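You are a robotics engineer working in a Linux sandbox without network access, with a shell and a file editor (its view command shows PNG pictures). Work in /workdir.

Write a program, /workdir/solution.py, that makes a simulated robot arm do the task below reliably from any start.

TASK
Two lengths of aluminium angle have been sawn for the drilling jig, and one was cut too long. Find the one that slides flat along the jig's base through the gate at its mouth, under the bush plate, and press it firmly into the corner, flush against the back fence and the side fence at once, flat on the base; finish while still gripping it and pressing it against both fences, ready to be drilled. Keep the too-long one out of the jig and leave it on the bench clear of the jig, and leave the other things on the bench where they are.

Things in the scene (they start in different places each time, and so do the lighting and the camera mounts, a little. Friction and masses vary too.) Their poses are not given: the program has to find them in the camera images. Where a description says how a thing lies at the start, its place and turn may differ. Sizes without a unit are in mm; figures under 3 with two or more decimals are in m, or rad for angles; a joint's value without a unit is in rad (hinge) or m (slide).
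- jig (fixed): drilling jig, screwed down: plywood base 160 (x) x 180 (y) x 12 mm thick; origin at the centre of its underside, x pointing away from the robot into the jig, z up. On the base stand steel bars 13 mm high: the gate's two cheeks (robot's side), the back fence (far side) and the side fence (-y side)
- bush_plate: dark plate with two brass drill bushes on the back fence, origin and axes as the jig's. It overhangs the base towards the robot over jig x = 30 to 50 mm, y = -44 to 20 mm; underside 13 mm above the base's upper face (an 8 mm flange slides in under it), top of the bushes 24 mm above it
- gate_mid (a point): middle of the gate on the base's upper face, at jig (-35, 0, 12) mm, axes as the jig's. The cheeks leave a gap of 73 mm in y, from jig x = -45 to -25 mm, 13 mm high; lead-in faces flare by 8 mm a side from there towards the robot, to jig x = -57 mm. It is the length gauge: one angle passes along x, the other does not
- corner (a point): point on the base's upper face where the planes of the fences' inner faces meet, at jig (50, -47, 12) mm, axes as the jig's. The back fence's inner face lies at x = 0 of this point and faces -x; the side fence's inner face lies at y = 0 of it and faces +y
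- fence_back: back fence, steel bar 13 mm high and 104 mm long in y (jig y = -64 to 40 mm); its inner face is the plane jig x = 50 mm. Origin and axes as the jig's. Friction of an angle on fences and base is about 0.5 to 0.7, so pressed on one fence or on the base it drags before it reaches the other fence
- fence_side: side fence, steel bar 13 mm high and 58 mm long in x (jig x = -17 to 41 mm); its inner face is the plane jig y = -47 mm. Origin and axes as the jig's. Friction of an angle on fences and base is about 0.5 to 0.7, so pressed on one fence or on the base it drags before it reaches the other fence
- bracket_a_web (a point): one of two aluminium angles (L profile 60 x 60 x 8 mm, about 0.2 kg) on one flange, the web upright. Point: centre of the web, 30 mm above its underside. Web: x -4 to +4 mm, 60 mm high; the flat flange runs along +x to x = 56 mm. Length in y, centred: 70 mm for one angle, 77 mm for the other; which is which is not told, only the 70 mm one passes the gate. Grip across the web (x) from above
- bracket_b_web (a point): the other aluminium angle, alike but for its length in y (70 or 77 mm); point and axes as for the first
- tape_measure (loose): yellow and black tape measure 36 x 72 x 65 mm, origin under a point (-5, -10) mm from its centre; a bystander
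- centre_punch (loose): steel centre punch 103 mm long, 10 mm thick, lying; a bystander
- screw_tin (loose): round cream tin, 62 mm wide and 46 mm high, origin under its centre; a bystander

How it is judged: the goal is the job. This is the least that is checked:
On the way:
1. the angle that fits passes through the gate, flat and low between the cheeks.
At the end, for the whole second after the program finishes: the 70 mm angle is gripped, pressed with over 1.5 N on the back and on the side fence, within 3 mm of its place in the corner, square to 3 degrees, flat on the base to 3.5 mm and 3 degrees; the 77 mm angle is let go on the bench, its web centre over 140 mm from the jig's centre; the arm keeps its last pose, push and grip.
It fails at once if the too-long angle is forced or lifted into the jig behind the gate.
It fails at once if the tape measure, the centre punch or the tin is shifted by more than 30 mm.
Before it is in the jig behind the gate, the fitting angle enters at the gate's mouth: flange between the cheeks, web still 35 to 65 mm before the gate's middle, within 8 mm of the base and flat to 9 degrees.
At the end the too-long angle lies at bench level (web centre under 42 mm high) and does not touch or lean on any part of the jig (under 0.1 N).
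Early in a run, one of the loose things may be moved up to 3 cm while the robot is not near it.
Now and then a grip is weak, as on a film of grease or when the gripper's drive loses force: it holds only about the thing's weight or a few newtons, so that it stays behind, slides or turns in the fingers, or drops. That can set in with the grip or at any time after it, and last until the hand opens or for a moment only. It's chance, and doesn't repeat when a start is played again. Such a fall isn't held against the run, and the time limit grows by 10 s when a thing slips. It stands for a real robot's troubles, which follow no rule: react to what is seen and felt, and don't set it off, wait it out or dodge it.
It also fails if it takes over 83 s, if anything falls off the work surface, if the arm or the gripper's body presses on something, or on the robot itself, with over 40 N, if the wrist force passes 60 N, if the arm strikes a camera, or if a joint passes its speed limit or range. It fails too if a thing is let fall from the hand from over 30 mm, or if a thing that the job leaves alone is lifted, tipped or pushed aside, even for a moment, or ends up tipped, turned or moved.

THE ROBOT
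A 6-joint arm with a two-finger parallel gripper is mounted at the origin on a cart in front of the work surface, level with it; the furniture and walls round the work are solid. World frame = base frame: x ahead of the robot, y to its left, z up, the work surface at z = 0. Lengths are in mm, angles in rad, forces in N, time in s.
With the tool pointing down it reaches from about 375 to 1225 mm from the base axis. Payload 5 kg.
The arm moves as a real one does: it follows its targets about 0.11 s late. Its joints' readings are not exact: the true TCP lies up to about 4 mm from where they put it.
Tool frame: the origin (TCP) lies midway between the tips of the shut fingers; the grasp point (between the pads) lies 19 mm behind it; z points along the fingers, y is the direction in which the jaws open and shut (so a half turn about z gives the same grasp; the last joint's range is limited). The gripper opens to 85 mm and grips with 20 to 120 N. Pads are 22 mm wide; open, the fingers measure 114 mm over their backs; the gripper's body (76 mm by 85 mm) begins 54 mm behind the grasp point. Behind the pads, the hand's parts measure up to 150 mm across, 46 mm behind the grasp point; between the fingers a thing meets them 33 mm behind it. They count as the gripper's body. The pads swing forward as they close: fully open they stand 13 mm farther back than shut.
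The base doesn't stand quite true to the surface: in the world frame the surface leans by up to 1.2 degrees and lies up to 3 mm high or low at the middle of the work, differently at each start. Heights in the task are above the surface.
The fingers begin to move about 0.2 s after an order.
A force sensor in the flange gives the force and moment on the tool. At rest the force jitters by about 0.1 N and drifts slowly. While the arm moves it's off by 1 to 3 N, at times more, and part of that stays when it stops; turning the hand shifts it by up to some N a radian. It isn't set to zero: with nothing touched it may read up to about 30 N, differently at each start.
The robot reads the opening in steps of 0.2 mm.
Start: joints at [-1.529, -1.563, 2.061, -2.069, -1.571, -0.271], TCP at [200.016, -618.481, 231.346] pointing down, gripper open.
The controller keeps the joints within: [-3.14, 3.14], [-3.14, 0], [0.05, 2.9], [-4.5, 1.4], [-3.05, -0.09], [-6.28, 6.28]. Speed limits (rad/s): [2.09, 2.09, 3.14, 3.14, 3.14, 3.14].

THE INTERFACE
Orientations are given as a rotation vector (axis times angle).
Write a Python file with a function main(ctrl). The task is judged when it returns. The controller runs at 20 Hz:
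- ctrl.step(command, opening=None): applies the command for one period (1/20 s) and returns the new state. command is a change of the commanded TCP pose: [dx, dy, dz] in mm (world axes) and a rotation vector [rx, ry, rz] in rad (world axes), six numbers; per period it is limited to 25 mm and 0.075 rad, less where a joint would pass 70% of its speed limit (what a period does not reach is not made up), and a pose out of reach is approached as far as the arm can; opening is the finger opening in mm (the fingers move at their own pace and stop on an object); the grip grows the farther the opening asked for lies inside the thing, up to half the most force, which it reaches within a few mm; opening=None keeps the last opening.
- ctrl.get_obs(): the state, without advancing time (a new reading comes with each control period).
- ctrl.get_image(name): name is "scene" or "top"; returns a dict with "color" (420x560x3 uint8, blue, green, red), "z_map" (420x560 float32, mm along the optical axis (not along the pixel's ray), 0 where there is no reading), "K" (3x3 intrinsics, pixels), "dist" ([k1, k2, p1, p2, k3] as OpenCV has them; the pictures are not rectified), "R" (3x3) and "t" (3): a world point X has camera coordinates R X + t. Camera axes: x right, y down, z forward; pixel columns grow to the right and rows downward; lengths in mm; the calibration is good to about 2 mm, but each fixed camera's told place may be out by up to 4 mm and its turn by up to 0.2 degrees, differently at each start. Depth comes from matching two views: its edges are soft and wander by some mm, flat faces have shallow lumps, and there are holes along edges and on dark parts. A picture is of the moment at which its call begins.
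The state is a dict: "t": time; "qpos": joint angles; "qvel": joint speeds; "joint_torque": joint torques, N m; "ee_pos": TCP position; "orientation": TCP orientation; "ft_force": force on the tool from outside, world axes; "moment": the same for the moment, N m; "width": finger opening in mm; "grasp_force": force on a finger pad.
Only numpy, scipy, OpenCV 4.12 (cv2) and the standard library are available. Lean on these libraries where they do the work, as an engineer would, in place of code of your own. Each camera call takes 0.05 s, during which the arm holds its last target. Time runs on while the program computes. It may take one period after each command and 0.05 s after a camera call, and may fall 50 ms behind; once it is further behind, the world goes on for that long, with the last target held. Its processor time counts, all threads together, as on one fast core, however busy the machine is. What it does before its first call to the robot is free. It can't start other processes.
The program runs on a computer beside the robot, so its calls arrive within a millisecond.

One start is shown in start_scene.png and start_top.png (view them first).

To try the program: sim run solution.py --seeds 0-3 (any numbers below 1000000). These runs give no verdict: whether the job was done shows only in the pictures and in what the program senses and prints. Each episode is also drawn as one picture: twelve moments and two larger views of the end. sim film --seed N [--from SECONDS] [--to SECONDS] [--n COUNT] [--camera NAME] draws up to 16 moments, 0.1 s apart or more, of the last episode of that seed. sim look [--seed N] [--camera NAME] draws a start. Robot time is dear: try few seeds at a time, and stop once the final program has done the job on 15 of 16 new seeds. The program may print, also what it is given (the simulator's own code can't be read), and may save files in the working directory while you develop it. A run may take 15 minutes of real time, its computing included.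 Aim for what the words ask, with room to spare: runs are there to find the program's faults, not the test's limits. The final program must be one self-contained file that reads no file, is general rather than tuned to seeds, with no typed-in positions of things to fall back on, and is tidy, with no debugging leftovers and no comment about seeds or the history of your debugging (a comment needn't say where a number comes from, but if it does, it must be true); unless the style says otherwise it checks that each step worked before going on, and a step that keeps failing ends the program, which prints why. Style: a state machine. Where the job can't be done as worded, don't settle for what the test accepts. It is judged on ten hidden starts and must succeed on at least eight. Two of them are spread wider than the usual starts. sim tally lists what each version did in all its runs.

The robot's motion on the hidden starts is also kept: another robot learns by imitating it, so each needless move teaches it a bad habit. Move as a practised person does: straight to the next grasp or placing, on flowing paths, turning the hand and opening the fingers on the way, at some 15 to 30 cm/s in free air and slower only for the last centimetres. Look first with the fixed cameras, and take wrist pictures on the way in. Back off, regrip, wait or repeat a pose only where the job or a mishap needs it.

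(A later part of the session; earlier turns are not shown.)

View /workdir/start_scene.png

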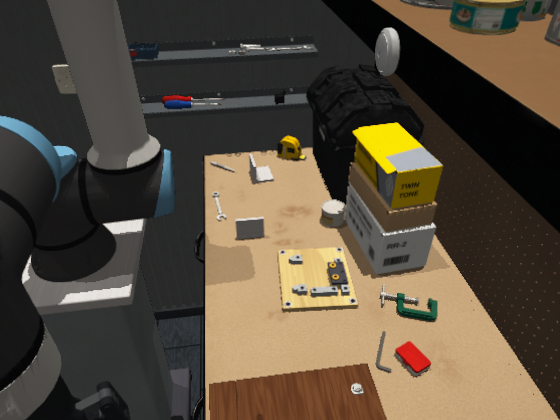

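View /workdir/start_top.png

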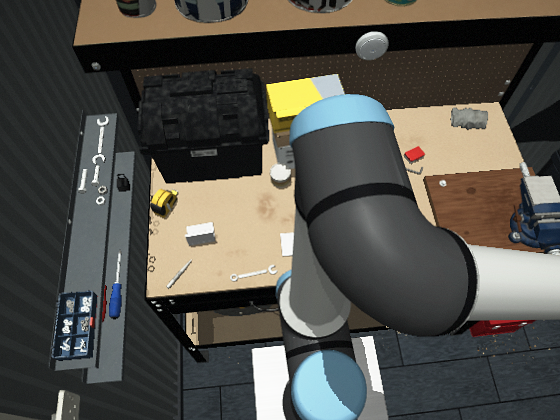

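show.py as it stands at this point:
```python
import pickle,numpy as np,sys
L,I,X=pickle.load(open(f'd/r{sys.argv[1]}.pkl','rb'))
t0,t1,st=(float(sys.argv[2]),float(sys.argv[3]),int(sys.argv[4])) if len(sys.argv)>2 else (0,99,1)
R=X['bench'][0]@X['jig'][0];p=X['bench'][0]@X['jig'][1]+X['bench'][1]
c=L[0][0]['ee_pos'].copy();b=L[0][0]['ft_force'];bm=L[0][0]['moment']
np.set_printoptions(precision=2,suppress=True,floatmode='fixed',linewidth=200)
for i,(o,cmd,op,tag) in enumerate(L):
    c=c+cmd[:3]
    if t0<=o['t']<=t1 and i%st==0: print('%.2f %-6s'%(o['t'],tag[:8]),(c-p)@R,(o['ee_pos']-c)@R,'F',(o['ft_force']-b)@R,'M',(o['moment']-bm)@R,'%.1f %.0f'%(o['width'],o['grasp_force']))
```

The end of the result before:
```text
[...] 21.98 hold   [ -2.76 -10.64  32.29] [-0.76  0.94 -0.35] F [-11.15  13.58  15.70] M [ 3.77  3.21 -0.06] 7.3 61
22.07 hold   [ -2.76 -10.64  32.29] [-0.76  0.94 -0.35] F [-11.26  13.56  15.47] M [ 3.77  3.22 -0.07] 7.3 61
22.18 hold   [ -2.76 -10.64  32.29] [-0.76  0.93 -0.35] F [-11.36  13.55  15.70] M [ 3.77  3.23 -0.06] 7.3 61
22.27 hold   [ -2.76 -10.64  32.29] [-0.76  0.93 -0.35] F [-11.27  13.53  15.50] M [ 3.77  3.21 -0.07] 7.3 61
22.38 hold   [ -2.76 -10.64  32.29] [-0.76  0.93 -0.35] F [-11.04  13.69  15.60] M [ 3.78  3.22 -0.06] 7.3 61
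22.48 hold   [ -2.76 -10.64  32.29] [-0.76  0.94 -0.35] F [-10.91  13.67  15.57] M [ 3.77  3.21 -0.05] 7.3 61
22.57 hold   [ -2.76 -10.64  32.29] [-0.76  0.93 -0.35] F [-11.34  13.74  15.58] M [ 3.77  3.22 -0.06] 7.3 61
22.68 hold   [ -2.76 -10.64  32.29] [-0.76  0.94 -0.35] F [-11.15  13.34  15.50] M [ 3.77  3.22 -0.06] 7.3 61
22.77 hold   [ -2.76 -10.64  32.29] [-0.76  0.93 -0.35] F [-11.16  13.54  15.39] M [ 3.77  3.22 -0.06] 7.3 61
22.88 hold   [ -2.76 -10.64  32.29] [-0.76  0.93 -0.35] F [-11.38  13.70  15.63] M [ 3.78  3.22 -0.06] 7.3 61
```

View /workdir/pics/film_17_0.png

```bash
cd /workdir; cat > im.py <<'E'
import pickle,numpy as np,sys,cv2
L,I,X=pickle.load(open(f'd/r{sys.argv[1]}.pkl','rb'))
T={'scene':[],'top':[]}
ts=np.array([l[0]['t'] for l in L])
for t,n,im in I[2:]:
    p=L[np.argmin(abs(ts-t))][0]['ee_pos']*(1,1,0.3)
    c=np.array(im['R'])@p+im['t'];u,v=(np.array(im['K'])@c/c[2])[:2]
    a=cv2.resize(cv2.getRectSubPix(im['color'],(110,130),(round(u)+.5,round(v)-9.5)),None,fx=3.4,fy=3.4,interpolation=cv2.INTER_CUBIC)
    cv2.putText(a,'%.1f'%t,(0,20),0,.6,(0,0,255));T[n].append(a)
A=T['scene']+T['top']
while len(A)%5:A.append(A[0]*0)
cv2.imwrite('z.png',np.vstack([np.hstack(A[i:i+5]) for i in range(0,len(A),5)]))
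E
python3 im.py 0
```

View /workdir/z.png

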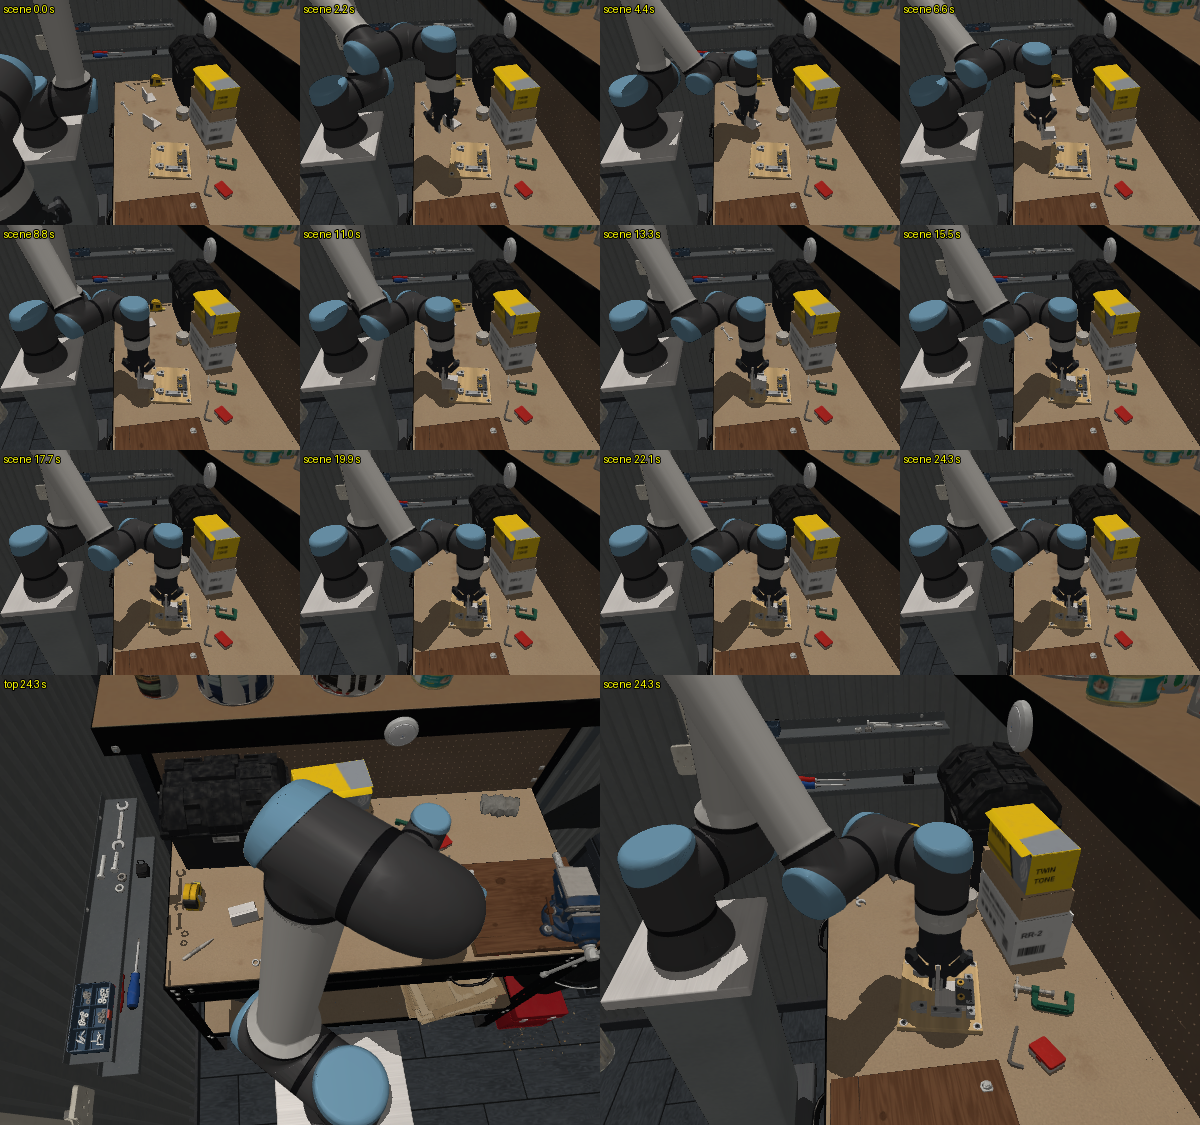

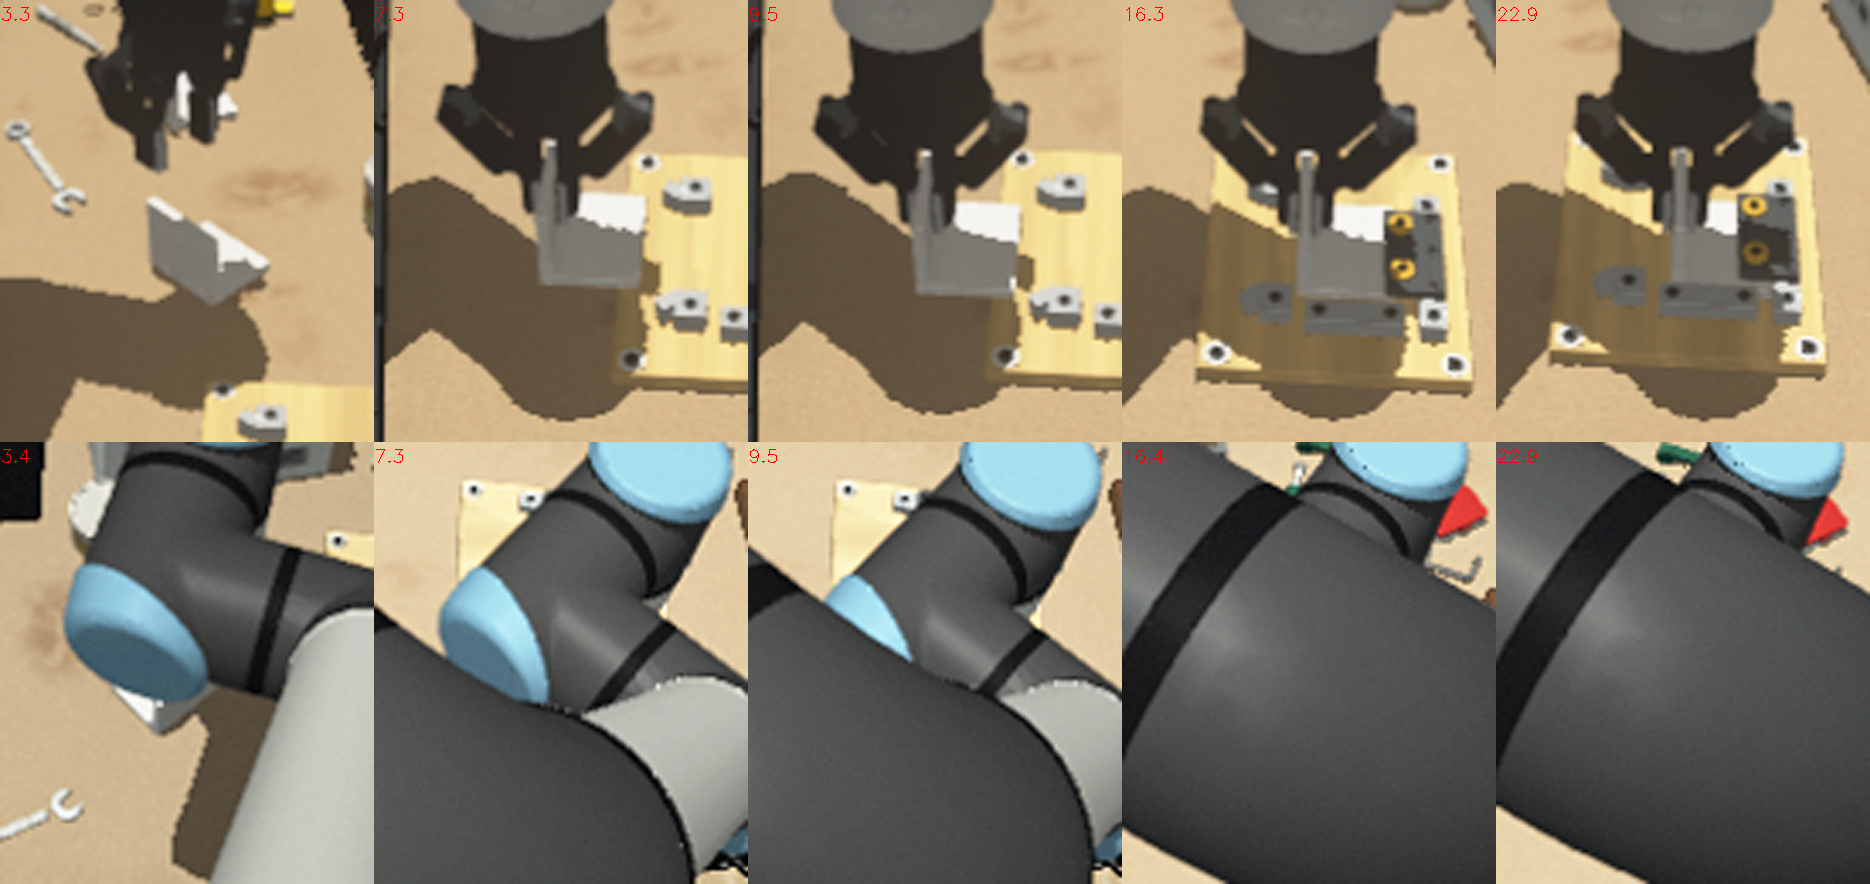

